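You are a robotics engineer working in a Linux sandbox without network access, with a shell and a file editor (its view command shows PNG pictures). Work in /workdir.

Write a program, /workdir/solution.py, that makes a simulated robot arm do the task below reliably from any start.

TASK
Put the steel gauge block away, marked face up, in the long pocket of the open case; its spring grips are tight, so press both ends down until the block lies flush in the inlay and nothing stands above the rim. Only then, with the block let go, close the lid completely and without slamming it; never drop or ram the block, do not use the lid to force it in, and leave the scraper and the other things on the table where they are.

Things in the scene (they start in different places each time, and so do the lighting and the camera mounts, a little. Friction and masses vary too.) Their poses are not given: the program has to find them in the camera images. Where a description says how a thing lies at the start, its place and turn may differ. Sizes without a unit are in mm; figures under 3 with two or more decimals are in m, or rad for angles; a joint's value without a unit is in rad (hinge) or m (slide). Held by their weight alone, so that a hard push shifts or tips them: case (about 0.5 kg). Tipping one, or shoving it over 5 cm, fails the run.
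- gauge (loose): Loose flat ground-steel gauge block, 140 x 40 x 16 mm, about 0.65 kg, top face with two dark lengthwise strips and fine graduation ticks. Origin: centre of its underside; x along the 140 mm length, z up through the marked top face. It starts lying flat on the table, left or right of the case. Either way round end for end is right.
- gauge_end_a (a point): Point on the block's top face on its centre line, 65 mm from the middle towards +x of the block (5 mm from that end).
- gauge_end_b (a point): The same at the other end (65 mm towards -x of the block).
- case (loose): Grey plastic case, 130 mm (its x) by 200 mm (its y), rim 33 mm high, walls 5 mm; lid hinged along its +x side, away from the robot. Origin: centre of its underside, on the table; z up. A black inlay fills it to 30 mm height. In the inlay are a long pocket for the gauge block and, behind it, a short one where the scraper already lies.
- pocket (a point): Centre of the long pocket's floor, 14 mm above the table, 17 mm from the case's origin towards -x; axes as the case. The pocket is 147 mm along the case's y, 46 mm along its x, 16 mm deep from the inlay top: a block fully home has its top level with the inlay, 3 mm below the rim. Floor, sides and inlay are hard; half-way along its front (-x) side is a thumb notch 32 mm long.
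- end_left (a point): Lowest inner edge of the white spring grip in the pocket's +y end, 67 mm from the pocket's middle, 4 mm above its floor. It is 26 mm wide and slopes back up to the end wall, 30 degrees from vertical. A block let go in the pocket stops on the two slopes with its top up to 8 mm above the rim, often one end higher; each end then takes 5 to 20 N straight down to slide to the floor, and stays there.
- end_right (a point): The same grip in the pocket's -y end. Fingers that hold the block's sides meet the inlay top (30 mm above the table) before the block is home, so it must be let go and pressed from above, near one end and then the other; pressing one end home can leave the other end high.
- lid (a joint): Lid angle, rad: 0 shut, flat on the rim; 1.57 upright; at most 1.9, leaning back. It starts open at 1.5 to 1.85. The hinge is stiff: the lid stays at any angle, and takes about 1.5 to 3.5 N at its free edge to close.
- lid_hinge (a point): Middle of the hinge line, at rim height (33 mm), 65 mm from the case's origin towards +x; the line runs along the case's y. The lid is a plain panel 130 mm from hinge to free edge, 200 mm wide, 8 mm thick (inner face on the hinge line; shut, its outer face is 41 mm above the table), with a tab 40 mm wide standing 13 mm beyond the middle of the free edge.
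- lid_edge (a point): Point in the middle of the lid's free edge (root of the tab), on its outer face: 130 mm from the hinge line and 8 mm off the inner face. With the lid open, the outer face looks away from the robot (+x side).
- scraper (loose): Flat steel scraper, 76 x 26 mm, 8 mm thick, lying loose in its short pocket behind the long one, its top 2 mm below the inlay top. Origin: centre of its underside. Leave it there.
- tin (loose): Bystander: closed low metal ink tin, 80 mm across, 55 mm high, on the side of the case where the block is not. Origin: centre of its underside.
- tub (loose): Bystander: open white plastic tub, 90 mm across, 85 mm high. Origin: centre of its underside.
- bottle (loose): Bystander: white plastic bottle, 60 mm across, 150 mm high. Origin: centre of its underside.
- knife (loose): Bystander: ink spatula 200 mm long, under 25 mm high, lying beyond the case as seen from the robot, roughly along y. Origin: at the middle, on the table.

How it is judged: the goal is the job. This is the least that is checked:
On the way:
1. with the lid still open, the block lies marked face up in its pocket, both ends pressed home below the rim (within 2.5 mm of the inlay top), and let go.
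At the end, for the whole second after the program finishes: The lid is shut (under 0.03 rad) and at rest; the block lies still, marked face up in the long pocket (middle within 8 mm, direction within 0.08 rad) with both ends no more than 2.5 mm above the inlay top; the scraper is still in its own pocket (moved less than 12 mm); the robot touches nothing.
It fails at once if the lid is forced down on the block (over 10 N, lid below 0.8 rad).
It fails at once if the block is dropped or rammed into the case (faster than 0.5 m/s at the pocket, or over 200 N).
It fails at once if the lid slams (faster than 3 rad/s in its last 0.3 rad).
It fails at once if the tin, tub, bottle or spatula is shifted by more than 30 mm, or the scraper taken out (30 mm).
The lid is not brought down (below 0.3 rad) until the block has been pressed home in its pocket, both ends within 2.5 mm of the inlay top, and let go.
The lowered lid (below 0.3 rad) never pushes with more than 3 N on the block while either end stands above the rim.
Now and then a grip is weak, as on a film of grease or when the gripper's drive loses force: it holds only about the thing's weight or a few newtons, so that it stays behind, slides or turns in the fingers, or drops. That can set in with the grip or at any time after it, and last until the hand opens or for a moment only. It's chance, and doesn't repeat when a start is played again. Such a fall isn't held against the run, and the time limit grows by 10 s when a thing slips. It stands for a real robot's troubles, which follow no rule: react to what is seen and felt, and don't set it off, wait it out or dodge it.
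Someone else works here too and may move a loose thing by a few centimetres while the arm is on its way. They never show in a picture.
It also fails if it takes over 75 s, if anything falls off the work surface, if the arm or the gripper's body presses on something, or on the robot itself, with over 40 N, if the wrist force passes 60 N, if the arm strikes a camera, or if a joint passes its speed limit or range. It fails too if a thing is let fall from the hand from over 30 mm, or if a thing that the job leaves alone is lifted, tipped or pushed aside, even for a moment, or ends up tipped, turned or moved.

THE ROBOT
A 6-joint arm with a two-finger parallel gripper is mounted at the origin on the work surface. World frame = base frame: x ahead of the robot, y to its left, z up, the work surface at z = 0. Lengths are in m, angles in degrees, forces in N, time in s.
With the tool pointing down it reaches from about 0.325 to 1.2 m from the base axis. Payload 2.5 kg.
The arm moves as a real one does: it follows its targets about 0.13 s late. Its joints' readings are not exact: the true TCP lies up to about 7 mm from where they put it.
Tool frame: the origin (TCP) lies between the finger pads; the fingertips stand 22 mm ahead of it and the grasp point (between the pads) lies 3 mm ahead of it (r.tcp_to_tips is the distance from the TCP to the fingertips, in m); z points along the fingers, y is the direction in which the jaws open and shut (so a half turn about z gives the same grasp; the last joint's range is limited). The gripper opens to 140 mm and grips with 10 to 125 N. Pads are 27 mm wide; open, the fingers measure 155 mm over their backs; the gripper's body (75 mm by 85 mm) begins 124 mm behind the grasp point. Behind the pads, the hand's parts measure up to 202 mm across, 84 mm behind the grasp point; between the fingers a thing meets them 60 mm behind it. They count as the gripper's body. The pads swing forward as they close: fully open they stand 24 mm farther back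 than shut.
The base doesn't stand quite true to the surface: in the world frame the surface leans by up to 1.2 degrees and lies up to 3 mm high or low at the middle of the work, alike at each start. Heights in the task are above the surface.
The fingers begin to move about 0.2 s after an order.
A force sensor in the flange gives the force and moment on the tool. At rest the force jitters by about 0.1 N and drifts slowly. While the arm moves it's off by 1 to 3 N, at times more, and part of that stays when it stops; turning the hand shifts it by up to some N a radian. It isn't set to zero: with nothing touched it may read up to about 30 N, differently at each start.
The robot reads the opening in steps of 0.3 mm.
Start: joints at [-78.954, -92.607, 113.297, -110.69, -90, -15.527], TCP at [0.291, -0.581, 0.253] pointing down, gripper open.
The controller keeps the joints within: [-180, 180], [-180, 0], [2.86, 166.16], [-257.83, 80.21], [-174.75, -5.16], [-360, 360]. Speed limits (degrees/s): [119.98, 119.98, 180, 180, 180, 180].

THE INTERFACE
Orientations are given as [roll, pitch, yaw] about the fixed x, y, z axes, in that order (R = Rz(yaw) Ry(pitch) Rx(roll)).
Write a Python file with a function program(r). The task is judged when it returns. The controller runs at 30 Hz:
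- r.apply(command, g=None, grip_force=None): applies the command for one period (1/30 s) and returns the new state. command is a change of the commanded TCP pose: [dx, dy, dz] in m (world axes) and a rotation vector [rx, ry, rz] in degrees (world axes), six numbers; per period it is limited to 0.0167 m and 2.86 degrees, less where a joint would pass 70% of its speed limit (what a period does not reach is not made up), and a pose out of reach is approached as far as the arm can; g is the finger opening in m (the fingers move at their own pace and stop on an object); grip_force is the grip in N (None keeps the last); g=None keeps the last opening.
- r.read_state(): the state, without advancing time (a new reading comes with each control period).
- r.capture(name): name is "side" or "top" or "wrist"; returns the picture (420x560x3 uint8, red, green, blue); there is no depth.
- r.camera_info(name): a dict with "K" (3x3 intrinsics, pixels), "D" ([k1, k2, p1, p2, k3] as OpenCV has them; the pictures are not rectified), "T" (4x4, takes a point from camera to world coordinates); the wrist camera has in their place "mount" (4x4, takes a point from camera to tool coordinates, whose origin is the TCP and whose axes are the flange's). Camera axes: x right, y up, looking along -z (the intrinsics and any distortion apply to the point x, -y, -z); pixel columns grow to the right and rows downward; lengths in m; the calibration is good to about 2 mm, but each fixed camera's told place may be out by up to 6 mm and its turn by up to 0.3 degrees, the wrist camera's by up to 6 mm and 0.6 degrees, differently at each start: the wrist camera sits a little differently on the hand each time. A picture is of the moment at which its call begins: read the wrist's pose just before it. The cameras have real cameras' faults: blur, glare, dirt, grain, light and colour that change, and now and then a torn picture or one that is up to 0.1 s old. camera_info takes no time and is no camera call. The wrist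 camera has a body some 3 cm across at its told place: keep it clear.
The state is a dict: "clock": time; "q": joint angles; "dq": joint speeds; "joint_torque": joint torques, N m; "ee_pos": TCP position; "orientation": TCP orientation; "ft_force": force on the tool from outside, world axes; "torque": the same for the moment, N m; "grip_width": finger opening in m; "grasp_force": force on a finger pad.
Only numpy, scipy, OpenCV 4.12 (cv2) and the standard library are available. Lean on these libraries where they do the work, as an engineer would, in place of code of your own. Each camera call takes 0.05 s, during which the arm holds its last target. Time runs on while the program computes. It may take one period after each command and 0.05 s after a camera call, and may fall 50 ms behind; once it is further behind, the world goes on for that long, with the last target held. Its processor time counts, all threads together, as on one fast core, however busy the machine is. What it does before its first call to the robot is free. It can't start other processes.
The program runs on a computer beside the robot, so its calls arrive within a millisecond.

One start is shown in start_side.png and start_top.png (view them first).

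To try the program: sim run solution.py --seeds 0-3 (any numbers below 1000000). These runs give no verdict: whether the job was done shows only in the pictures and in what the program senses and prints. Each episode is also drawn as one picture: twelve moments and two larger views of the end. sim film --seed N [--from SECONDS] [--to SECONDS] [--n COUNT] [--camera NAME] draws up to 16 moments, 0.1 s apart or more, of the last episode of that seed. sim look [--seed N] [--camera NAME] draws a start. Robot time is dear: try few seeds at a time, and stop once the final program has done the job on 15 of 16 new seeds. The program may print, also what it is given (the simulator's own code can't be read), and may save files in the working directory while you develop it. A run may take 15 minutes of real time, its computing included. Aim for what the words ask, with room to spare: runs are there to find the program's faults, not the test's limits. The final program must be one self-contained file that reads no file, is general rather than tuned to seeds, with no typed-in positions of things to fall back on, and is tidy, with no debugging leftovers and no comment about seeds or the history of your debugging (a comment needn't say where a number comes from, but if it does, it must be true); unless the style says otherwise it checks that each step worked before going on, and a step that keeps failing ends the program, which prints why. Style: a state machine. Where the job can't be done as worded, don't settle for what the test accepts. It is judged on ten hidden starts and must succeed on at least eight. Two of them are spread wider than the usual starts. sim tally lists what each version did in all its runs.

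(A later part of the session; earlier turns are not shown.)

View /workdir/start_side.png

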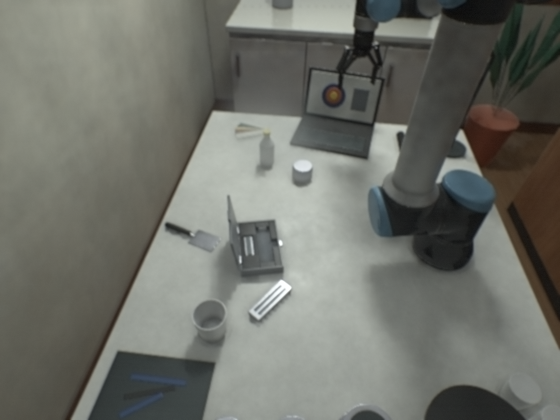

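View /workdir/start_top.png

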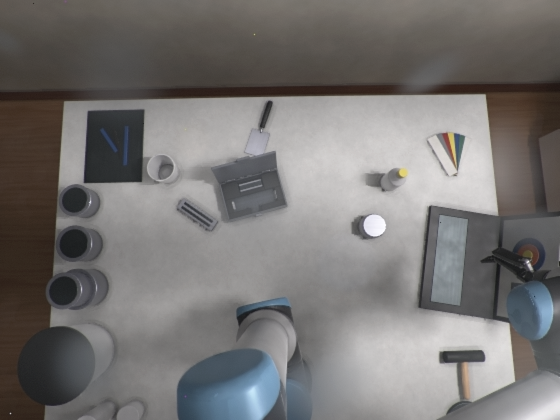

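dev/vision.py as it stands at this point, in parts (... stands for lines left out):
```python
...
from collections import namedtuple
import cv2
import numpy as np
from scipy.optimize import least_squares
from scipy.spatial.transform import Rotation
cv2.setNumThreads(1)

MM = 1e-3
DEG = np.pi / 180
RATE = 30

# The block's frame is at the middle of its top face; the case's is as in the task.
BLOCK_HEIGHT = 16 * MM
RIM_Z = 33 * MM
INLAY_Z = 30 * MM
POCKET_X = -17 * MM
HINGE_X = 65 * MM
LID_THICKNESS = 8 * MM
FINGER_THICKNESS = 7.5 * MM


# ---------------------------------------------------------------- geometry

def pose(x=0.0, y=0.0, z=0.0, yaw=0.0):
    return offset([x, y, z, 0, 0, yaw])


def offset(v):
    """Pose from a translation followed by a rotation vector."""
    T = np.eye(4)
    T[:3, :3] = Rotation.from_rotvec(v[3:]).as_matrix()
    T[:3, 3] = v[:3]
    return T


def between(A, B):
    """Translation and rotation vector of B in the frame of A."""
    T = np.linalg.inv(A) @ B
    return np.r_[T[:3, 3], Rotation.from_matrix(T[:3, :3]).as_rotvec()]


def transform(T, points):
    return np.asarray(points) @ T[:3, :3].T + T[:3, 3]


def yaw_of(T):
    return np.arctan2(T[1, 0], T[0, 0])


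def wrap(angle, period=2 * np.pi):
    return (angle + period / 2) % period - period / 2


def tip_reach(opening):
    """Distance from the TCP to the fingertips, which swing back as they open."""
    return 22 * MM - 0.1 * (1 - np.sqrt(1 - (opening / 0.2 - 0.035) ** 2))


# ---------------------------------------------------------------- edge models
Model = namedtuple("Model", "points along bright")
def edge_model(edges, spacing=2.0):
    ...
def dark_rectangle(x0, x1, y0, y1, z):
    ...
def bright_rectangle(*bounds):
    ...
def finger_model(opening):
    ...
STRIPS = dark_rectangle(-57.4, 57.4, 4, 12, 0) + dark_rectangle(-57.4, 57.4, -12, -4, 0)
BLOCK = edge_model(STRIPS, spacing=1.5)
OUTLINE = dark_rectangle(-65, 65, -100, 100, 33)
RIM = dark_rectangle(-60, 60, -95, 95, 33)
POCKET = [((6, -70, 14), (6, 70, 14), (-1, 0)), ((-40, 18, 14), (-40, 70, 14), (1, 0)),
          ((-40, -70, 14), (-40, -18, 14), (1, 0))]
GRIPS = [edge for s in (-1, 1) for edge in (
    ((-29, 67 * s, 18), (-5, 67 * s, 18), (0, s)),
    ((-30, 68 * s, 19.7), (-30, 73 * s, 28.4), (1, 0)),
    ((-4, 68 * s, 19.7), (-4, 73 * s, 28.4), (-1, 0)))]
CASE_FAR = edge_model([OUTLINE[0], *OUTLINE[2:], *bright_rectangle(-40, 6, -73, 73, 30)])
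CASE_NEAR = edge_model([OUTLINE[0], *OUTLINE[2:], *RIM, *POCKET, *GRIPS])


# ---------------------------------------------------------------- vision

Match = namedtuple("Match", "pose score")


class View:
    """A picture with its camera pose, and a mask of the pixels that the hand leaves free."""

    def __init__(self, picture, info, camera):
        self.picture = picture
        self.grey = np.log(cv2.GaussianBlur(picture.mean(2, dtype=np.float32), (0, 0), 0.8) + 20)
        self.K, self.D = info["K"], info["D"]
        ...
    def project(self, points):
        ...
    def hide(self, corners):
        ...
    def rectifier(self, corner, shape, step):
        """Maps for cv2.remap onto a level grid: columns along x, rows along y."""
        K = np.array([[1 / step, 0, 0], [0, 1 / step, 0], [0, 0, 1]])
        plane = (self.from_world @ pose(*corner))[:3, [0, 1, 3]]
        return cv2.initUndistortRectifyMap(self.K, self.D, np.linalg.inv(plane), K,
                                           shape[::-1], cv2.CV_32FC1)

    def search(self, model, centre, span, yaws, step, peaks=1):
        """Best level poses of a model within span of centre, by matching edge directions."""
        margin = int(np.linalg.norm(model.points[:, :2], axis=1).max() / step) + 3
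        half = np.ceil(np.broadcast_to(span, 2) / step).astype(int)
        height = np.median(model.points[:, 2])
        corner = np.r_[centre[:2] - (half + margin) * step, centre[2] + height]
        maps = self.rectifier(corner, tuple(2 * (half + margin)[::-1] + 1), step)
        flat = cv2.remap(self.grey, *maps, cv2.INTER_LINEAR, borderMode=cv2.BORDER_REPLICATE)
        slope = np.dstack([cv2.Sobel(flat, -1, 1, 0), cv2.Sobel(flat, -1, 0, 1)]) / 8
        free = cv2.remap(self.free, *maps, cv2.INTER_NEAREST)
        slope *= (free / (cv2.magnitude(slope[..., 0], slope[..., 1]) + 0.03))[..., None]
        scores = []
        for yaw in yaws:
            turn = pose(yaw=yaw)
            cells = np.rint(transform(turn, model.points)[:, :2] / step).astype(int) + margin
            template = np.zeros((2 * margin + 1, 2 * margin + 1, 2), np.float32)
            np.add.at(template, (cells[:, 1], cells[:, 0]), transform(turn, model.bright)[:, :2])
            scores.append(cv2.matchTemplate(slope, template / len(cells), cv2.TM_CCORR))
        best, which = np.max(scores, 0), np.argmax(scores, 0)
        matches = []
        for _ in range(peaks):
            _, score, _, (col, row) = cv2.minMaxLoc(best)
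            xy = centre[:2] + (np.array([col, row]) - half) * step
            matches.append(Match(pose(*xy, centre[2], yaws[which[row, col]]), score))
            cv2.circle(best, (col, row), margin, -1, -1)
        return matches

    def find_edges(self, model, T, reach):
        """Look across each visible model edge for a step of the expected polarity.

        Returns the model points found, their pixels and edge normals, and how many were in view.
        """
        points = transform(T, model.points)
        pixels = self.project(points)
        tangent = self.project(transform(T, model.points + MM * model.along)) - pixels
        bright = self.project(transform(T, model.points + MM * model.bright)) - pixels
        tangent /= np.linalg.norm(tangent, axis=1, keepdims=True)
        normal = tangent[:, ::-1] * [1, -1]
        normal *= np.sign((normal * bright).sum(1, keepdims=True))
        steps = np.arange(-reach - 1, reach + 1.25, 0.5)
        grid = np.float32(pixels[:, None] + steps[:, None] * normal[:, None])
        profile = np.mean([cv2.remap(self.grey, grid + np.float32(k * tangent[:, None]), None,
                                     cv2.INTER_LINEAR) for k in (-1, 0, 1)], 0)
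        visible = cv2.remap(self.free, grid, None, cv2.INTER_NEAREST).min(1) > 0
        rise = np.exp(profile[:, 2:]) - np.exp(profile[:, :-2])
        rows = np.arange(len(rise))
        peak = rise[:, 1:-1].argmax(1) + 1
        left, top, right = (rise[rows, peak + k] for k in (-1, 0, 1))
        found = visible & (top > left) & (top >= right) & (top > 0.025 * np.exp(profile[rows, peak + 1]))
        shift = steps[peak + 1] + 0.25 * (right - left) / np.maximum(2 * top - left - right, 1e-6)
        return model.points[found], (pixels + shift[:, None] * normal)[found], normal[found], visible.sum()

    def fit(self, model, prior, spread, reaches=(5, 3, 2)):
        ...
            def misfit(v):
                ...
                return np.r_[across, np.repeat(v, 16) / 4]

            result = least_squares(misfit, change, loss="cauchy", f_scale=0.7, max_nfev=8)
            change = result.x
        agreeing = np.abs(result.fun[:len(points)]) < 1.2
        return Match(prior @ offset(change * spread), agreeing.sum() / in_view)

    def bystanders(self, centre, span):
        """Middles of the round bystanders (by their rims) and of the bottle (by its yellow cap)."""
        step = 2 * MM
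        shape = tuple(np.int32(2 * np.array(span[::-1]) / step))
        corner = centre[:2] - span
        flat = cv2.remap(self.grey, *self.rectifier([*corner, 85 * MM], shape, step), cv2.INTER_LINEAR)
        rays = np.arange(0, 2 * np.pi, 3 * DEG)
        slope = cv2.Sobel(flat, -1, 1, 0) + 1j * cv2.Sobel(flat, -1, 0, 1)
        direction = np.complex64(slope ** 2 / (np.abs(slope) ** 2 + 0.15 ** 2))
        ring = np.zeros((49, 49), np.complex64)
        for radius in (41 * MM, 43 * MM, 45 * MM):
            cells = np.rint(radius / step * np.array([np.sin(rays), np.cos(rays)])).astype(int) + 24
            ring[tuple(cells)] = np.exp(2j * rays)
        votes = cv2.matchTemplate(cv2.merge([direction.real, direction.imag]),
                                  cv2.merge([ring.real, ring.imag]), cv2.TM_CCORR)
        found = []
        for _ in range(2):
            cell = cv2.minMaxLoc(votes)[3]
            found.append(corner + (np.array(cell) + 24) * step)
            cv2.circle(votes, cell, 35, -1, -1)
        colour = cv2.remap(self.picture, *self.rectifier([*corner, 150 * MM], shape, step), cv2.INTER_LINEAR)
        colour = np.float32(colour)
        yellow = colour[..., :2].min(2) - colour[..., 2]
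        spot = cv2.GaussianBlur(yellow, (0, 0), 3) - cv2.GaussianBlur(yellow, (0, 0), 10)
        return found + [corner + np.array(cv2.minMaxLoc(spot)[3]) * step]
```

```bash
cd /workdir; python3 - <<'E'
s=open('dev/vision.py').read()
s=s.replace('''CASE_NEAR = edge_model([OUTLINE[0], *OUTLINE[2:], *RIM, *POCKET, *GRIPS])
''','''CASE_EMPTY = edge_model([OUTLINE[0], *OUTLINE[2:], *RIM, *POCKET, *GRIPS])
CASE_RIM = edge_model([OUTLINE[0], *OUTLINE[2:], *RIM])
''')
a=s.index('    def search(');b=s.index('    def find_edges')
s=s[:a]+'''    def search(self, model, centre, span, yaws, step):
        """Best level pose of a model within span of centre, by matching edge directions."""
        margin = int(np.linalg.norm(model.points[:, :2], axis=1).max() / step) + 3
        half = np.ceil(np.broadcast_to(span, 2) / step).astype(int)
        height = np.median(model.points[:, 2])
        corner = np.r_[centre[:2] - (half + margin) * step, centre[2] + height]
        maps = self.rectifier(corner, tuple(2 * (half + margin)[::-1] + 1), step)
        flat = cv2.remap(self.grey, *maps, cv2.INTER_LINEAR, borderMode=cv2.BORDER_REPLICATE)
        slope = np.array([cv2.Sobel(flat, -1, 1, 0), cv2.Sobel(flat, -1, 0, 1)]) / 8
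        slope *= cv2.remap(self.free, *maps, cv2.INTER_NEAREST) / (cv2.magnitude(*slope) + 0.03)
        best = Match(pose(*centre), 0.0)
        for yaw in yaws:
            turn = pose(yaw=yaw)
            cols, rows = np.rint(transform(turn, model.points)[:, :2] / step).astype(int).T + margin
            template = np.zeros((2, 2 * margin + 1, 2 * margin + 1), np.float32)
            np.add.at(template, (slice(None), rows, cols), transform(turn, model.bright)[:, :2].T)
            _, score, _, cell = cv2.minMaxLoc(correlate(slope, template) / len(rows))
            if score > best.score:
                best = Match(pose(*centre[:2] + (cell - half) * step, centre[2], yaw), score)
        return best

'''+s[b:]
a=s.index('    def bystanders(')
s=s[:a]+'''    def bystanders(self, centre, span):
        """Likely places (x, y, radius) of the tub and tin, by their rims, and of the bottle's cap."""
        step, size = 2 * MM, 24
        shape = tuple(np.int32(2 * span[::-1] / step))
        corner = centre[:2] - span
        flat = cv2.remap(self.grey, *self.rectifier([*corner, 85 * MM], shape, step), cv2.INTER_LINEAR)
        slope = cv2.Sobel(flat, -1, 1, 0) + 1j * cv2.Sobel(flat, -1, 0, 1)
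        direction = np.complex64(slope ** 2 / (np.abs(slope) ** 2 + 0.15 ** 2))
        spoke = np.arange(-size, size + 1) + 1j * np.arange(-size, size + 1)[:, None]
        ring = np.complex64(np.exp(2j * np.angle(spoke)) * (abs(abs(spoke) * step - 43 * MM) < 3 * MM))
        rims = correlate([direction.real, direction.imag], [ring.real, ring.imag])
        colour = cv2.remap(np.float32(self.picture), *self.rectifier([*corner, 150 * MM], shape, step),
                           cv2.INTER_LINEAR)
        yellow = colour[..., :2].min(2) - colour[..., 2]
        caps = cv2.GaussianBlur(yellow, (0, 0), 3) - cv2.GaussianBlur(yellow, (0, 0), 10)
        return ([(*corner + (cell + size) * step, 45 * MM) for cell in peaks(rims, 2)]
                + [(*corner + cell * step, 30 * MM) for cell in peaks(caps, 3)])
'''
s=s.replace('''class View:''','''def correlate(layers, templates):
    return sum(cv2.matchTemplate(a, b, cv2.TM_CCORR) for a, b in zip(layers, templates))


def peaks(scores, count, apart=45):
    """Cells (column, row) of the highest separate peaks, down to a third of the best."""
    floor = scores.max() / 3
    for _ in range(count):
        _, score, _, cell = cv2.minMaxLoc(scores)
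        if score > floor:
            yield np.array(cell)
        cv2.circle(scores, cell, apart, 0, -1)


class View:''')
open('dev/vision.py','w').write(s)
E
cat > dev/task.py <<'E'


def box(xs, ys, zs):
    return np.array([(x, y, z) for x in xs for y in ys for z in zs]) * MM


# ---------------------------------------------------------------- arm

class Setback(Exception):
    """A step did not work; the machine goes on from the state named in resume."""

    def __init__(self, why, resume):
        super().__init__(why)
        self.resume = resume


class Arm:
    """Smooth and guarded motion of the TCP, and the calibrated wrist camera."""

    def __init__(self, robot):
        self.robot = robot
        self.state = robot.read_state()
        self.target = self.measured()
        self.wrist = robot.camera_info("wrist")
        self.mount = self.wrist["mount"]
        self.opening = None
        self.zero = self.state["ft_force"]

    def measured(self):
        T = pose(*self.state["ee_pos"])
        T[:3, :3] = Rotation.from_euler("xyz", self.state["orientation"], degrees=True).as_matrix()
        return T

    def force(self):
        return self.state["ft_force"] - self.zero

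    def step(self, goal):
        turn = Rotation.from_matrix(goal[:3, :3] @ self.target[:3, :3].T).as_rotvec(degrees=True)
        self.state = self.robot.apply(np.r_[goal[:3, 3] - self.target[:3, 3], turn], self.opening, GRIP_FORCE)
        self.target = goal

    def wait(self, seconds):
        for _ in range(round(seconds * RATE)):
            self.step(self.target)

    def settle(self, seconds=0.2):
        """Let the arm catch up, then take the force it feels as zero."""
        self.wait(seconds)
        readings = []
        for _ in range(4):
            self.step(self.target)
            readings.append(self.state["ft_force"])
        self.zero = np.mean(readings, 0)

    def halt(self, back=(0, 0, 0)):
        """Stop where the arm is now, rather than where it was sent."""
        self.step(pose(*self.state["ee_pos"] - self.target[:3, 3] + back) @ self.target)

    def move(self, *goals, speed=0.35, stop=None):
        """Go through the goals in one smooth run. Returns False if stop() cut it short."""
        knots = [self.target, *goals]
        hops = np.array([between(a, b) for a, b in zip(knots, goals)])
        lengths = np.linalg.norm(hops[:, :3], axis=1)
        times = np.maximum(lengths / speed, np.linalg.norm(hops[:, 3:], axis=1) / TURN_SPEED) + 1e-6
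        ends = np.cumsum(times)
        window = np.hanning(RAMP_STEPS + 2)[1:-1]
        count = int(np.ceil(ends[-1] * RATE))
        cruise = np.linspace(0, ends[-1], count + 1)
        leg = np.minimum(np.searchsorted(ends, cruise), len(goals) - 1)
        path = np.array([knots[i] @ offset(hops[i] * (1 - (ends[i] - t) / times[i]))
                         for i, t in zip(leg, cruise)])
        for k in range(count + RAMP_STEPS - 1):
            near = path[np.clip(k + 2 - RAMP_STEPS + np.arange(RAMP_STEPS), 0, count)]
            goal = pose(*np.average(near[:, :3, 3], 0, window))
            goal[:3, :3] = Rotation.from_matrix(near[:, :3, :3]).mean(window).as_matrix()
            self.step(goal)
            if stop and stop():
                self.halt()
                return False
        return True

    def bumped(self):
        return np.linalg.norm(self.force()) > BUMP_FORCE

    def raised(self, z):
        """The present target, raised to at least height z."""
        return pose(z=max(0, z - self.target[2, 3])) @ self.target

    def travel(self, goal):
        """Go to goal over the top of everything on the table."""
        self.move(self.raised(TRAVEL_Z), pose(z=max(0, TRAVEL_Z - goal[2, 3])) @ goal, goal)

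    def push_down(self, depth, force, speed, stop=None):
        """Sink until the upward force is reached and back off. Returns the TCP position at that
        force, or None if depth was used up first. The arm slows as the force builds up and
        gives way sideways, as the contact is very stiff."""
        floor = self.target[2, 3] - depth
        while self.target[2, 3] > floor and not (stop and stop()):
            felt = self.force()
            if felt[2] > force:
                reached = self.state["ee_pos"].copy()
                self.halt(back=(0, 0, 0.6 * MM))
                return reached
            rate = min(speed, (force + 14 - felt[2]) * 0.11 * MM) if felt[2] > TOUCH_FORCE else speed
            slide = felt[:2] * 0.06 * MM * (felt[2] > TOUCH_FORCE)
            self.step(pose(*slide / RATE, -rate / RATE) @ self.target)
        return None

    def set_fingers(self, opening):
        """Order an opening and wait for the fingers to come to rest; returns the gap."""
        self.opening = opening
        self.wait(0.3)
        for _ in range(RATE):
            before = self.state["grip_width"]
            self.wait(2 / RATE)
            if abs(self.state["grip_width"] - before) < 0.2 * MM:
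                break
        return self.state["grip_width"]

    def look(self):
        """A wrist view from rest, with the fingers masked out."""
        self.settle(0.25)
        hand = self.measured()
        picture = np.mean([self.robot.capture("wrist") for _ in range(2)], 0)
        view = View(picture, self.wrist, hand @ self.mount)
        gap = self.state["grip_width"] / MM / 2
        tip = tip_reach(self.state["grip_width"]) / MM
        for s in (-1, 1):
            view.hide(transform(hand, box((-14, 14), (s * gap, s * (gap + 8)), (tip, tip - 66))))
            view.hide(transform(hand, np.r_[box((-19, 19), (s * (gap + 2), s * (gap + 34)), (tip - 66,)),
                                            box((-19, 19), (s * 6, s * 66), (-140,))]))
        return view


def hand_at(frame, x, y, z, opening=0.0):
    """Hand pointing down with its fingertips at (x, y, z) in frame and its jaws along the frame's x."""
    return pose(*transform(frame, (x, y, z)) + (0, 0, tip_reach(opening)), yaw_of(frame) - np.pi / 2) @ DOWN


def plan_carry(start, goal, obstacles):
    """Via pose for a low, level carry that keeps block and hand away from (x, y, radius) discs.
    The turn is made on the way to the via point, after it, or half and half."""
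    body = np.array([-55, -28, 0, 28, 55, -45j, 45j]) * MM
    a, b = complex(*start[:2, 3]), complex(*goal[:2, 3])
    turn = wrap(yaw_of(goal) - yaw_of(start))
    dx, dy, share = (v.reshape(-1, 1) for v in np.meshgrid(
        np.linspace(-0.2, 0.06, 14), np.linspace(-0.2, 0.2, 15), (0, 0.5, 1)))
    via = (a + b) / 2 + dx + 1j * dy
    u = np.linspace(0, 1, 12)
    centres = np.hstack([a + (via - a) * u, via + (b - via) * u])
    yaws = yaw_of(start) + turn * np.hstack([share * u, share + (1 - share) * u])
    swept = centres[..., None] + np.exp(1j * yaws)[..., None] * body
    gaps = np.array([abs(swept - complex(x, y)).min(2) - radius - 26 * MM for x, y, radius in obstacles])
    wanted = np.minimum(35 * MM, np.minimum(gaps[..., :1], gaps[..., -1:]))
    crowding = np.maximum(wanted - gaps, 0).max(2).sum(0) + np.maximum(MIN_REACH - abs(centres), 0).max(1)
    seconds = (np.maximum(abs(via - a) / CARRY_SPEED, abs(turn) * share / TURN_SPEED)
               + np.maximum(abs(b - via) / CARRY_SPEED, abs(turn) * (1 - share) / TURN_SPEED))
    length = abs(via - a) + abs(b - via)
    best = np.argmin((seconds + 2 * length)[:, 0] + 200 * crowding)
    T = pose(yaw=turn * share[best, 0]) @ start
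    T[:2, 3] = via[best, 0].real, via[best, 0].imag
    return T


# ---------------------------------------------------------------- the job

class Job:
    """Each state is a method that returns the next state or raises a Setback."""

    def __init__(self, robot):
        self.robot = robot
        self.arm = Arm(robot)
        self.home = self.arm.target
        self.calibrated = False
        self.case = None        # pose of the case
        self.block = None       # pose of the block as last seen or let go
        self.held = None        # pose of the block in the tool frame
        self.bystanders = []
        self.rim = {}           # height of the rim at each end, by touch

    def run(self):
        state, setbacks = self.survey, {}
        while state:
            try:
                state = state()
            except Setback as setback:
                name = state.__name__
                setbacks[name] = setbacks.get(name, 0) + 1
                print(f"{self.arm.state['clock']:.1f} s, {name}: {setback}")
                if setbacks[name] >= MAX_SETBACKS:
                    print(f"Giving up: {name} keeps failing.")
                    return
                state = setback.resume
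        print(f"Done after {self.arm.state['clock']:.1f} s: block flush, lid shut.")

    # ---- finding things

    def survey(self):
        """Find everything roughly with the fixed cameras, the arm out of their way."""
        if np.linalg.norm(between(self.arm.target, self.home)[:3]) > 0.01:
            self.arm.travel(self.home)
            self.arm.settle()
        case = block = None
        for name in ("top", "side"):
            info = self.robot.camera_info(name)
            view = View(np.mean([self.robot.capture(name) for _ in range(2)], 0), info, info["T"])
            if name == "top":
                self.bystanders = view.bystanders(WORK_CENTRE, WORK_SPAN)
            if not case or case.score < 0.35:
                case = view.search(CASE_FAR, WORK_CENTRE, WORK_SPAN * (1, 0.7),
                                   np.arange(-48, 49, 6) * DEG, 4 * MM)
            if not block or block.score < 0.58:
                block = view.search(BLOCK, WORK_CENTRE + (0, 0, BLOCK_HEIGHT), WORK_SPAN,
                                    np.arange(0, 180, 6) * DEG, 3 * MM)
            DBG('survey', name, case, block)
            if case.score >= 0.35 and block.score >= 0.58:
                self.case, self.block = case.pose, block.pose
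                return self.find_case if self.calibrated else self.calibrate
        raise Setback("the case or the block is not to be seen", self.survey)

    def calibrate(self):
        """Correct the wrist camera's mount from where the finger pads appear.
        The median of pictures from three places leaves only the fingers sharp."""
        arm = self.arm
        arm.opening = OPEN
        start = arm.target
        hop = between(start, self.over_case())
        pictures = []
        for share in (0.35, 0.55, 0.75):
            arm.move(start @ offset(hop * share))
            pictures.append(self.robot.capture("wrist"))
        view = View(np.median(pictures, 0), arm.wrist, arm.wrist["mount"])
        fingers = finger_model(arm.state["grip_width"])
        rough = view.search(fingers, np.zeros(3), 12 * MM, [0.0], 0.7 * MM)
        fine = view.fit(fingers, rough.pose, spread(5, 5, 5, 0.2, 0.2, 0.6))
        DBG('fingers', rough, fine); SHOW(view, fingers, fine.pose)
        if fine.score < 0.6:
            arm.move(self.home)
            raise Setback("the fingers are not clear in the wrist camera", self.calibrate)
        arm.mount = np.linalg.inv(fine.pose) @ arm.wrist["mount"]
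        self.calibrated = True
        return self.find_case

    def over_case(self):
        return hand_at(self.case, POCKET_X - STAND_OFF, 0, TRAVEL_Z)

    def find_case(self):
        """Measure the case from high up and again from close by."""
        arm = self.arm
        arm.travel(self.over_case())
        view = arm.look()
        rough = view.search(CASE_EMPTY, self.case[:3, 3], 60 * MM,
                            yaw_of(self.case) + np.arange(-16, 17, 2) * DEG, 2 * MM)
        far = view.fit(CASE_EMPTY, rough.pose, spread(3, 3, 4, 0.6, 0.6, 2))
        DBG('case far', rough, far); SHOW(view, CASE_EMPTY, far.pose)
        if far.score < 0.4:
            raise Setback("the case is not where the fixed cameras showed it", self.survey)
        arm.move(hand_at(far.pose, POCKET_X - STAND_OFF, 10 * MM, 70 * MM, OPEN))
        view = arm.look()
        near = view.fit(CASE_EMPTY, far.pose, spread(3, 3, 3, 0.6, 0.6, 1), (7, 3, 2))
        DBG('case near', near); SHOW(view, CASE_EMPTY, near.pose)
        if near.score < 0.4:
            raise Setback("the case is not clear from close by", self.find_case)
        self.case = near.pose
        return self.find_block

    def track_case(self, view):
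        """Check that the case is still in its place, and follow it if not."""
        level = spread(3, 3, 0.3, 0.1, 0.1, 1.5)
        match = view.fit(CASE_RIM, self.case, level)
        rough = view.search(CASE_RIM, self.case[:3, 3], 50 * MM,
                            yaw_of(self.case) + np.arange(-14, 15, 2) * DEG, 2 * MM)
        if np.linalg.norm(between(self.case, rough.pose)[:2]) > 4 * MM:
            other = view.fit(CASE_RIM, rough.pose, level)
            if other.score > match.score + 0.15:
                match = other
        change = between(self.case, match.pose)
        DBG('track', match, rough, 'change', fmt(change)); SHOW(view, CASE_RIM, match.pose)
        if match.score > 0.4 and (np.linalg.norm(change[:2]) > 2 * MM or abs(change[5]) > 1 * DEG):
            self.case = match.pose

    def spot_block(self, view, near, span, heights):
        """Search a wrist view for the block, lying level or not, around a point."""
        best = Match(self.block, 0.0)
        for z in heights:
            rough = view.search(BLOCK, np.r_[near[:2], z], span, np.arange(0, 180, 4) * DEG, 2.5 * MM)
            match = view.fit(BLOCK, rough.pose, spread(3, 3, 10, 1, 6, 3), (4, 3, 3, 2))
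            DBG('spot', rough, match)
            best = max(best, match, key=lambda m: m.score)
            if best.score > 0.9:
                break
        SHOW(view, BLOCK, best.pose)
        return best

    def grasp_pose(self, above=0.0):
        """Hand over the block's middle, the way round that is nearer to its pose at the pocket."""
        block = self.block
        if np.cos(yaw_of(block) - yaw_of(self.case) + np.pi / 2) < 0:
            block = block @ pose(yaw=np.pi)
        pitch = -np.arcsin(block[2, 0])
        frame = pose(*block[:3, 3], yaw_of(block)) @ offset([0, 0, 0, 0, pitch * (abs(pitch) > 3 * DEG), 0])
        return pose(z=above) @ frame @ pose(z=tip_reach(BLOCK_WIDTH) - GRIP_DEPTH) @ DOWN

    def in_pocket(self):
        """Whether the block lies in the pocket, on the grips or lower."""
        ends = transform(np.linalg.inv(self.case) @ self.block, [(-70 * MM, 0, 0), (70 * MM, 0, 0)])
        DBG('ends', (ends * 1e3).round(1).tolist())
        return (abs(ends[:, 0] - POCKET_X).max() < 4.5 * MM and abs(ends[:, 1].mean()) < 5 * MM
                and ends[:, 2].mean() < 43 * MM)

    def find_block(self):
        """Look for the block from high above its last known place."""
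        arm = self.arm
        arm.opening = OPEN
        over = self.grasp_pose()
        arm.travel(pose(*over[:2, 3], TRAVEL_Z, yaw_of(over)) @ DOWN @ pose(x=-20 * MM))
        ground = self.case[2, 3]
        match = self.spot_block(arm.look(), self.block[:3, 3], 80 * MM,
                                (ground + BLOCK_HEIGHT, ground + RIM_Z + BLOCK_HEIGHT))
        if match.score < 0.5:
            raise Setback("the block is not where it was expected", self.survey)
        self.block = match.pose
        return self.approach

    def approach(self):
        """Come down to just above the block, until a fresh look finds it between the fingers."""
        arm = self.arm
        for above in (70 * MM, 25 * MM, 25 * MM, 25 * MM):
            goal = self.grasp_pose(above)
            arm.move(pose(z=max(0, arm.target[2, 3] - goal[2, 3]) * 0.7) @ goal, goal)
            view = arm.look()
            match = view.fit(BLOCK, self.block, spread(3, 3, 5, 1, 6, 2), (7, 3, 2))
            DBG('approach', match); SHOW(view, BLOCK, match.pose)
            if match.score < 0.8:
                match = max(match, self.spot_block(view, self.block[:3, 3], 50 * MM, [self.block[2, 3]]),
                            key=lambda m: m.score)
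            if match.score < 0.5:
                raise Setback("lost sight of the block", self.find_block)
            self.block = match.pose
            if self.in_pocket():
                return self.check_placed
            error = between(goal, self.grasp_pose(above))
            if above < 30 * MM and np.linalg.norm(error[:2]) < 5 * MM and abs(error[5]) < 3 * DEG:
                return self.grasp
        raise Setback("cannot line up with the block", self.find_block)

    # ---- moving the block

    def grasp(self):
        arm = self.arm
        if not arm.move(self.grasp_pose(15 * MM), self.grasp_pose(), speed=0.04, stop=arm.bumped):
            arm.move(self.grasp_pose(30 * MM))
            raise Setback("the fingers ran into something", self.approach)
        gap = arm.set_fingers(0.0)
        DBG('gap', gap, arm.state['grasp_force'], arm.force().round(1))
        if abs(gap - BLOCK_WIDTH) > 4 * MM:
            arm.set_fingers(OPEN)
            raise Setback(f"the fingers closed to {gap / MM:.0f} mm", self.find_block)
        self.held = DOWN @ pose(z=GRIP_DEPTH - tip_reach(BLOCK_WIDTH))
        return self.lift

    def lost_grip(self):
        return self.arm.state["grip_width"] < BLOCK_WIDTH - 5 * MM

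    def trouble(self):
        return self.lost_grip() or self.arm.bumped()

    def note_loss(self):
        """If the block has left the fingers, go and look for it below them."""
        if self.lost_grip():
            self.block = self.arm.measured() @ self.held
            raise Setback("the block slipped out", self.find_block)

    def check_hold(self, view):
        """Measure the block in the hand; returns its shift, or None if it is not seen there."""
        hand = self.arm.measured()
        match = view.fit(BLOCK, hand @ self.held, spread(3, 2, 3, 0.3, 4, 1), (7, 4, 3, 2))
        shift = between(hand @ self.held, match.pose)
        DBG('hold', match, 'shift', fmt(shift), self.arm.state['grasp_force']); SHOW(view, BLOCK, match.pose)
        if match.score < 0.5:
            return None
        self.held = np.linalg.inv(hand) @ match.pose
        return shift

    def lift(self):
        arm = self.arm
        top = max(self.case[2, 3] + CARRY_TOP, self.block[2, 3] + 15 * MM)
        arm.move(pose(z=top - self.block[2, 3]) @ arm.target, speed=0.1, stop=self.lost_grip)
        view = arm.look()
        self.note_loss()
        shift = self.check_hold(view)
        if shift is None or np.linalg.norm(shift[:3]) > 4 * MM or abs(shift[4]) > 3 * DEG:
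            raise Setback("the block moved in the fingers", self.set_down)
        return self.carry

    def set_down(self):
        """Put a badly held block down on whatever is below it, to take it afresh."""
        arm = self.arm
        arm.settle()
        arm.push_down(70 * MM, TOUCH_FORCE, 7 * MM, stop=self.lost_grip)
        self.block = arm.measured() @ self.held
        arm.set_fingers(OPEN)
        return self.find_block

    def holding(self, x, top):
        """Hand pose that holds the block along the pocket, at x and with its top at that height."""
        return self.case @ pose(x, 0, top, -np.pi / 2) @ np.linalg.inv(self.held)

    def carry(self):
        """Carry the block low over the table to just in front of the pocket."""
        arm = self.arm
        goal = self.holding(POCKET_X - STAND_OFF, CARRY_TOP)
        lid = [(*transform(self.case, (x * MM, y * MM, 0))[:2], 15 * MM)
               for x in (70, 100) for y in range(-90, 91, 30)]
        others = [(x, y, radius) for x, y, radius in self.bystanders
                  if np.hypot(*self.case[:2, 3] - (x, y)) > 0.1]
        via = plan_carry(arm.target, goal, lid + others)
        DBG('carry', Match(arm.target, 0), Match(via, 0), Match(goal, 0), np.round(others, 3).tolist())
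        arrived = arm.move(via, goal, speed=CARRY_SPEED, stop=self.trouble)
        arm.wait(0.1)
        self.note_loss()
        if not arrived:
            raise Setback("the block or the hand ran into something", self.set_down)
        return self.place

    def place(self):
        """Line the block up with the pocket, lower it onto the grips and let go."""
        arm = self.arm
        view = arm.look()
        self.note_loss()
        if self.check_hold(view) is None:
            raise Setback("the block moved in the fingers", self.set_down)
        view.hide(transform(arm.measured() @ self.held, box((-70, 70), (-20, 20), (-16, 0))))
        self.track_case(view)
        arm.move(self.holding(POCKET_X, CARRY_TOP - 5 * MM), self.holding(POCKET_X, 50 * MM),
                 speed=0.08, stop=self.trouble)
        arm.settle()
        contact = arm.push_down(15 * MM, TOUCH_FORCE, TOUCH_SPEED, stop=self.lost_grip)
        self.note_loss()
        self.block = arm.measured() @ self.held
        top = between(self.case, self.block)[2]
        DBG('placed top', top, contact)
        if top > 43.5 * MM:
            arm.move(self.holding(POCKET_X - STAND_OFF, CARRY_TOP), speed=0.08)
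            raise Setback("the block stopped on the inlay", self.place)
        arm.set_fingers(RELEASE)
        return self.check_placed

    def check_placed(self):
        arm = self.arm
        arm.move(arm.raised(self.case[2, 3] + 75 * MM), hand_at(self.case, POCKET_X - 10 * MM, 0, 65 * MM),
                 speed=0.15)
        view = arm.look()
        self.track_case(view)
        match = view.fit(BLOCK, self.block, spread(3, 3, 4, 1, 3, 2), (7, 3, 2))
        DBG('placed', match); SHOW(view, BLOCK, match.pose)
        self.block = match.pose
        if match.score < 0.5 or not self.in_pocket():
            raise Setback("the block is not in the pocket", self.find_block)
        return self.press

    # ---- pressing it home

    def touch(self, y, top, force):
        """Push the shut fingertips down on the pocket's centre line at y, on something no
        higher than top. Returns the world height of the fingertips at that force."""
        arm = self.arm
        goal = hand_at(self.case, POCKET_X, y, top + 2.5 * MM)
        clear = max(goal[2, 3], arm.target[2, 3]) + 6 * MM
        if not arm.move(arm.raised(clear), pose(z=clear - goal[2, 3]) @ goal, speed=0.15):
            pass
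        arm.move(goal, speed=0.03, stop=arm.bumped)
        arm.settle(0.1)
        reached = arm.push_down(top - INLAY_Z + 8 * MM, force, TOUCH_SPEED if force <= TOUCH_FORCE else 4 * MM)
        if reached is None:
            arm.move(arm.raised(clear))
            raise Setback("felt nothing where the block or the rim should be", self.check_placed)
        DBG('touch', y, force, round((reached[2] - goal[2, 3] + top + 2.5 * MM) * 1e3, 2))
        return reached[2] - tip_reach(0)

    def press(self):
        """Press the ends in turn until both stay level with the inlay, which is felt from the rim."""
        self.arm.set_fingers(0.0)
        ends = {side: self.touch(side * PRESS_Y, 42 * MM, PRESS_FORCE) for side in (-1, 1)}
        rim = {side: self.touch(side * RIM_Y, 37 * MM, TOUCH_FORCE) for side in (1, -1)}
        self.rim_height = (rim[1] + rim[-1]) / 2
        slope = (rim[1] - rim[-1]) / (2 * 97.5 * MM)
        inlay = {s: self.rim_height + s * PRESS_Y * slope - (RIM_Z - INLAY_Z) for s in (-1, 1)}
        for side in (-1, 1, -1, 1):
            before = ends[side]
            ends[side] = self.touch(side * PRESS_Y, 37 * MM, PRESS_FORCE)
            proud = max(ends[s] - inlay[s] for s in (-1, 1))
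            DBG('proud', [round((ends[s] - inlay[s]) * 1e3, 2) for s in (-1, 1)])
            if proud < FLUSH and before - ends[side] < FLUSH and side == 1:
                return self.close_lid
        raise Setback(f"an end still stands {proud / MM:.1f} mm above the inlay", self.check_placed)

    # ---- the lid

    def on_lid(self, angle, radius, above=0.0):
        """Hand with the near edge of its fingertips on the lid's outer face."""
        x = HINGE_X - radius * np.cos(angle) + LID_THICKNESS * np.sin(angle) + FINGER_THICKNESS
        z = RIM_Z + radius * np.sin(angle) + LID_THICKNESS * np.cos(angle)
        return hand_at(self.case, x, 0, z + above)

    def close_lid(self):
        """Draw the lid over from behind. The fingertips slide towards the hinge meanwhile,
        so that their friction holds the case down."""
        arm = self.arm
        arm.move(arm.raised(0.09), hand_at(self.case, POCKET_X - STAND_OFF, 0, 0.11), self.over_case())
        self.track_case(arm.look())
        behind = hand_at(self.case, 145 * MM, 0, 158 * MM)
        arm.travel(behind)
        arm.settle(0.1)
        arc = [self.on_lid(angle, np.interp(angle, (0, np.pi / 2), (108 * MM, 122 * MM)))
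               for angle in np.linspace(np.pi / 2, 0.06, 16)]
        if not arm.move(*arc, speed=0.08, stop=arm.bumped):
            arm.move(pose(z=0.03) @ arm.target)
            raise Setback("the lid resists", self.close_lid)
        return self.check_lid

    def check_lid(self):
        """Push the lid onto the rim and check that it lies at its own thickness above it."""
        arm = self.arm
        arm.wait(0.2)
        reached = arm.push_down(12 * MM, LID_FORCE, TOUCH_SPEED)
        arm.move(pose(z=0.06) @ arm.target, speed=0.15)
        if reached is None:
            raise Setback("felt no lid on the case", self.close_lid)
        gap = reached[2] - tip_reach(0) - self.rim_height - LID_THICKNESS
        DBG('lid gap', gap * 1e3)
        if abs(gap) > 1.8 * MM:
            raise Setback(f"the lid lies {gap / MM:.1f} mm off the rim", self.close_lid)
        arm.wait(0.2)
        return None


def program(r):
    Job(r).run()
E
python3 - <<'E'
s=open('/workdir/dev/vision.py').read()
s=s.replace('''FINGER_THICKNESS = 7.5 * MM
''','''FINGER_THICKNESS = 7.5 * MM
DOWN = np.diag([1.0, -1.0, -1.0, 1.0])

WORK_CENTRE = np.array([0.56, 0.0, 0.0])    # the area that the fixed cameras search
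WORK_SPAN = np.array([0.27, 0.55])
MIN_REACH = 0.34
TRAVEL_Z = 0.225            # TCP height that clears the open lid and the bottle
CARRY_TOP = 64 * MM         # height of the block's top face while it is carried
STAND_OFF = 25 * MM         # kept from the lid until the case has been seen afresh
OPEN = 62 * MM
RELEASE = 52 * MM
GRIP_DEPTH = 9.5 * MM       # fingertips below the block's top: they clear the inlay at the grips
PRESS_Y = 52 * MM
RIM_Y = 88 * MM
FLUSH = 1.0 * MM

CARRY_SPEED = 0.22
TOUCH_SPEED = 5 * MM
TURN_SPEED = 65 * DEG
RAMP_STEPS = 10

GRIP_FORCE = 80
TOUCH_FORCE = 5
BUMP_FORCE = 12
PRESS_FORCE = 30
LID_FORCE = 12
MAX_SETBACKS = 4
''').replace("BLOCK_HEIGHT = 16 * MM\n","BLOCK_WIDTH = 40 * MM\nBLOCK_HEIGHT = 16 * MM\n").replace('''def tip_reach''','''def spread(x, y, z, roll, pitch, yaw):
    """Uncertainty of a pose, given in mm and degrees."""
    return np.array([x * MM, y * MM, z * MM, roll * DEG, pitch * DEG, yaw * DEG])


def tip_reach''')
open('/workdir/dev/vision.py','w').write(s)
E
cat dev/vision.py dev/task.py > dev/main.py; rm dev/vision.py dev/task.py
cat > dev/tail.py <<'E'

import pickle, time, traceback, os
REC = dict(caps=[], trace=[], shows=[])
def fmt(v): return '[%.1f %.1f %.1f | %.2f %.2f %.2f]' % (*(v[:3]*1e3), *(v[3:]/DEG))
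def DBG(*a):
    def f(x):
        if isinstance(x, Match):
            return fmt(np.r_[x.pose[:3,3], Rotation.from_matrix(x.pose[:3,:3]).as_euler('xyz')]) + ' s=%.2f' % x.score
        return str(x)
    print('%.1f' % REC['r'].read_state()['clock'], *map(f, a))
def SHOW(view, model, T):
    REC['shows'].append(dict(pic=np.uint8(view.picture), K=view.K, D=view.D, fw=view.from_world, free=np.uint8(view.free), model=tuple(model), T=T, t=REC['r'].read_state()['clock']))
class Rec:
    def __init__(s, r): s.r = r
    def __getattr__(s, n): return getattr(s.r, n)
    def apply(s, c, g=None, f=None):
        st = s.r.apply(c, g, f); REC['trace'].append((c, g, st)); return st
    def capture(s, n):
        st = s.r.read_state(); im = s.r.capture(n); REC['caps'].append((n, st, im, s.r.camera_info(n))); return im
_program = program
def program(r):
    REC['r'] = r
    try: _program(Rec(r))
    except Exception: print(traceback.format_exc())
    finally:
        REC.pop('r'); name = '%d' % (time.time()*1000 % 1e8); print('REC', name)
        pickle.dump(REC, open('/workdir/data/r%s.pkl' % name, 'wb'))
E
cat > dev/run.sh <<'E'
cd /workdir; cat dev/main.py dev/tail.py $2 > dev/devsol.py; sim run dev/devsol.py --seeds $1 > dev/last.txt 2>&1; cat dev/last.txt >> dev/all.txt
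awk '/^seed [0-9]+: /{s=$2; sub(":","",s)} /REC [0-9]+/{print "mv data/r"$NF".pkl data/seed"s".pkl"}' dev/last.txt | sh; cat dev/last.txt
E
cat > dev/show.py <<'E'
import sys,pickle;sys.path.insert(0,'/workdir/dev')
from main import *
def mkview(s):
    v=View(s['pic'],dict(K=s['K'],D=s['D']),np.eye(4));v.from_world=s['fw'];v.free=np.float32(s['free']);return v
def draw(s,k=1.5,T=None,model=None):
    v=mkview(s);im=cv2.resize(s['pic'][...,::-1],None,fx=k,fy=k,interpolation=cv2.INTER_CUBIC)
    for c in cv2.findContours(cv2.resize(s['free'],im.shape[1::-1]),cv2.RETR_LIST,cv2.CHAIN_APPROX_SIMPLE)[0]:cv2.polylines(im,[c],True,(255,128,0),1)
    for p in (v.project(transform(s['T'] if T is None else T,(model or s['model'])[0][::2]))+.5)*k-.5:
        cv2.circle(im,(int(round(p[0])),int(round(p[1]))),1 if k>1.9 else 0,(0,0,255),-1)
    im=im[:int(380*k),int(110*k):int(470*k)].copy();cv2.putText(im,'%.1f'%s['t'],(4,16),0,.6,(0,160,0),2);return im
def sheet(ims,n=4):
    ims=ims+[ims[0]*0]*(-len(ims)%n);cv2.imwrite('/workdir/dev/m.png',np.vstack([np.hstack(ims[i:i+n]) for i in range(0,len(ims),n)]))
def load(s):return pickle.load(open(f'/workdir/data/seed{s}.pkl','rb'))
if __name__=='__main__': sheet([draw(s,1.35) for s in load(sys.argv[1])['shows']])
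E
bash dev/run.sh 2; python3 dev/show.py 2
```

View /workdir/dev/m.png

```text
seed 2: ran (30.06 s, 0.97 s of it while the program computed)
  peaks (forces smoothed over 0.04 s; joint_speed as a share of its limit): {'wrist_N': 18.6, 'joint_speed': 0.36}; upsets: ['gauge was moved 19 mm at 8.3 s']
  printed:
    0.2 survey top [552.0 64.0 0.0 | 0.00 0.00 -12.00] s=0.69 [491.0 -312.0 16.0 | 0.00 0.00 174.00] s=0.80
    2.9 fingers [-4.2 1.4 0.0 | 0.00 0.00 0.00] s=0.73 [-4.3 1.6 2.9 | -0.36 -0.02 0.23] s=1.00
    4.3 case far [546.0 32.0 0.0 | 0.00 0.00 -14.00] s=0.54 [545.9 32.7 2.6 | 0.05 -0.24 -14.64] s=0.55
    5.6 case near [545.2 31.4 2.2 | -0.27 -1.02 -14.65] s=0.59
    8.1 spot [486.0 -317.0 18.2 | 0.00 0.00 172.00] s=0.89 [485.5 -318.1 19.8 | -0.05 -0.32 171.40] s=1.00
    9.3 approach [489.0 -317.8 22.8 | -0.13 -2.34 172.18] s=0.18
    9.5 spot [500.5 -325.6 19.8 | 0.00 0.00 172.00] s=0.88 [501.6 -326.8 22.2 | -0.06 -1.54 171.49] s=1.00
    9.5 ends [[118.3, -350.2, 14.4], [-20.8, -365.2, 20.6]]
    10.5 approach [501.9 -326.4 21.8 | -0.40 -1.76 171.58] s=1.00
    10.5 ends [[118.4, -349.6, 13.7], [-20.6, -364.8, 20.4]]
    11.9 gap 0.034969999999999994 79.20496155362343 [-0.3  1.8 10.8]
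    12.3 s, grasp: the fingers closed to 35 mm
    13.8 spot [501.9 -326.4 18.2 | 0.00 0.00 172.00] s=0.88 [502.4 -327.7 19.7 | -0.05 -0.80 171.52] s=1.00
    15.0 approach [502.0 -327.2 21.5 | -0.21 -1.71 171.59] s=1.00
    15.0 ends [[118.8, -350.4, 13.5], [-20.2, -365.6, 20.1]]
    16.0 approach [501.9 -327.0 21.6 | -0.46 -1.68 171.63] s=1.00
    16.0 ends [[118.6, -350.1, 13.6], [-20.4, -365.5, 20.1]]
    17.4 gap 0.034969999999999994 79.21278816531412 [-0.1  1.4  9.8]
    17.8 s, grasp: the fingers closed to 35 mm
    19.3 spot [501.9 -327.0 18.2 | 0.00 0.00 172.00] s=0.88 [502.4 -328.3 20.0 | -0.04 -0.95 171.58] s=1.00
    20.5 approach [502.1 -327.9 21.4 | -0.21 -1.43 171.64] s=1.00
    20.5 ends [[119.0, -350.9, 13.7], [-20.0, -366.3, 19.6]]
    21.4 approach [502.0 -327.6 21.4 | -0.41 -1.38 171.68] s=1.00
    21.5 ends [[118.8, -350.6, 13.8], [-20.2, -366.1, 19.5]]
    22.9 gap 0.034969999999999994 79.21634791200631 [-0.3 -0.1 10.5]
    23.3 s, grasp: the fingers closed to 35 mm
    24.7 spot [502.0 -327.6 18.2 | 0.00 0.00 172.00] s=0.88 [502.4 -328.9 20.0 | -0.04 -1.06 171.64] s=1.00
    26.0 approach [502.1 -328.4 21.5 | -0.21 -1.63 171.71] s=1.00
    26.0 ends [[119.2, -351.4, 13.6], [-19.8, -366.9, 19.9]]
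    26.9 approach [502.1 -328.2 21.4 | -0.48 -1.64 171.75] s=1.00
    26.9 ends [[119.1, -351.1, 13.4], [-19.9, -366.7, 19.8]]
    28.3 gap 0.034969999999999994 79.21405972054345 [-0.3  3.1 10.5]
    28.7 s, grasp: the fingers closed to 35 mm
    Giving up: grasp keeps failing.
    REC 22759672
seed 2 drawn, picture: /workdir/pics/film_4_2.png
1 run
```

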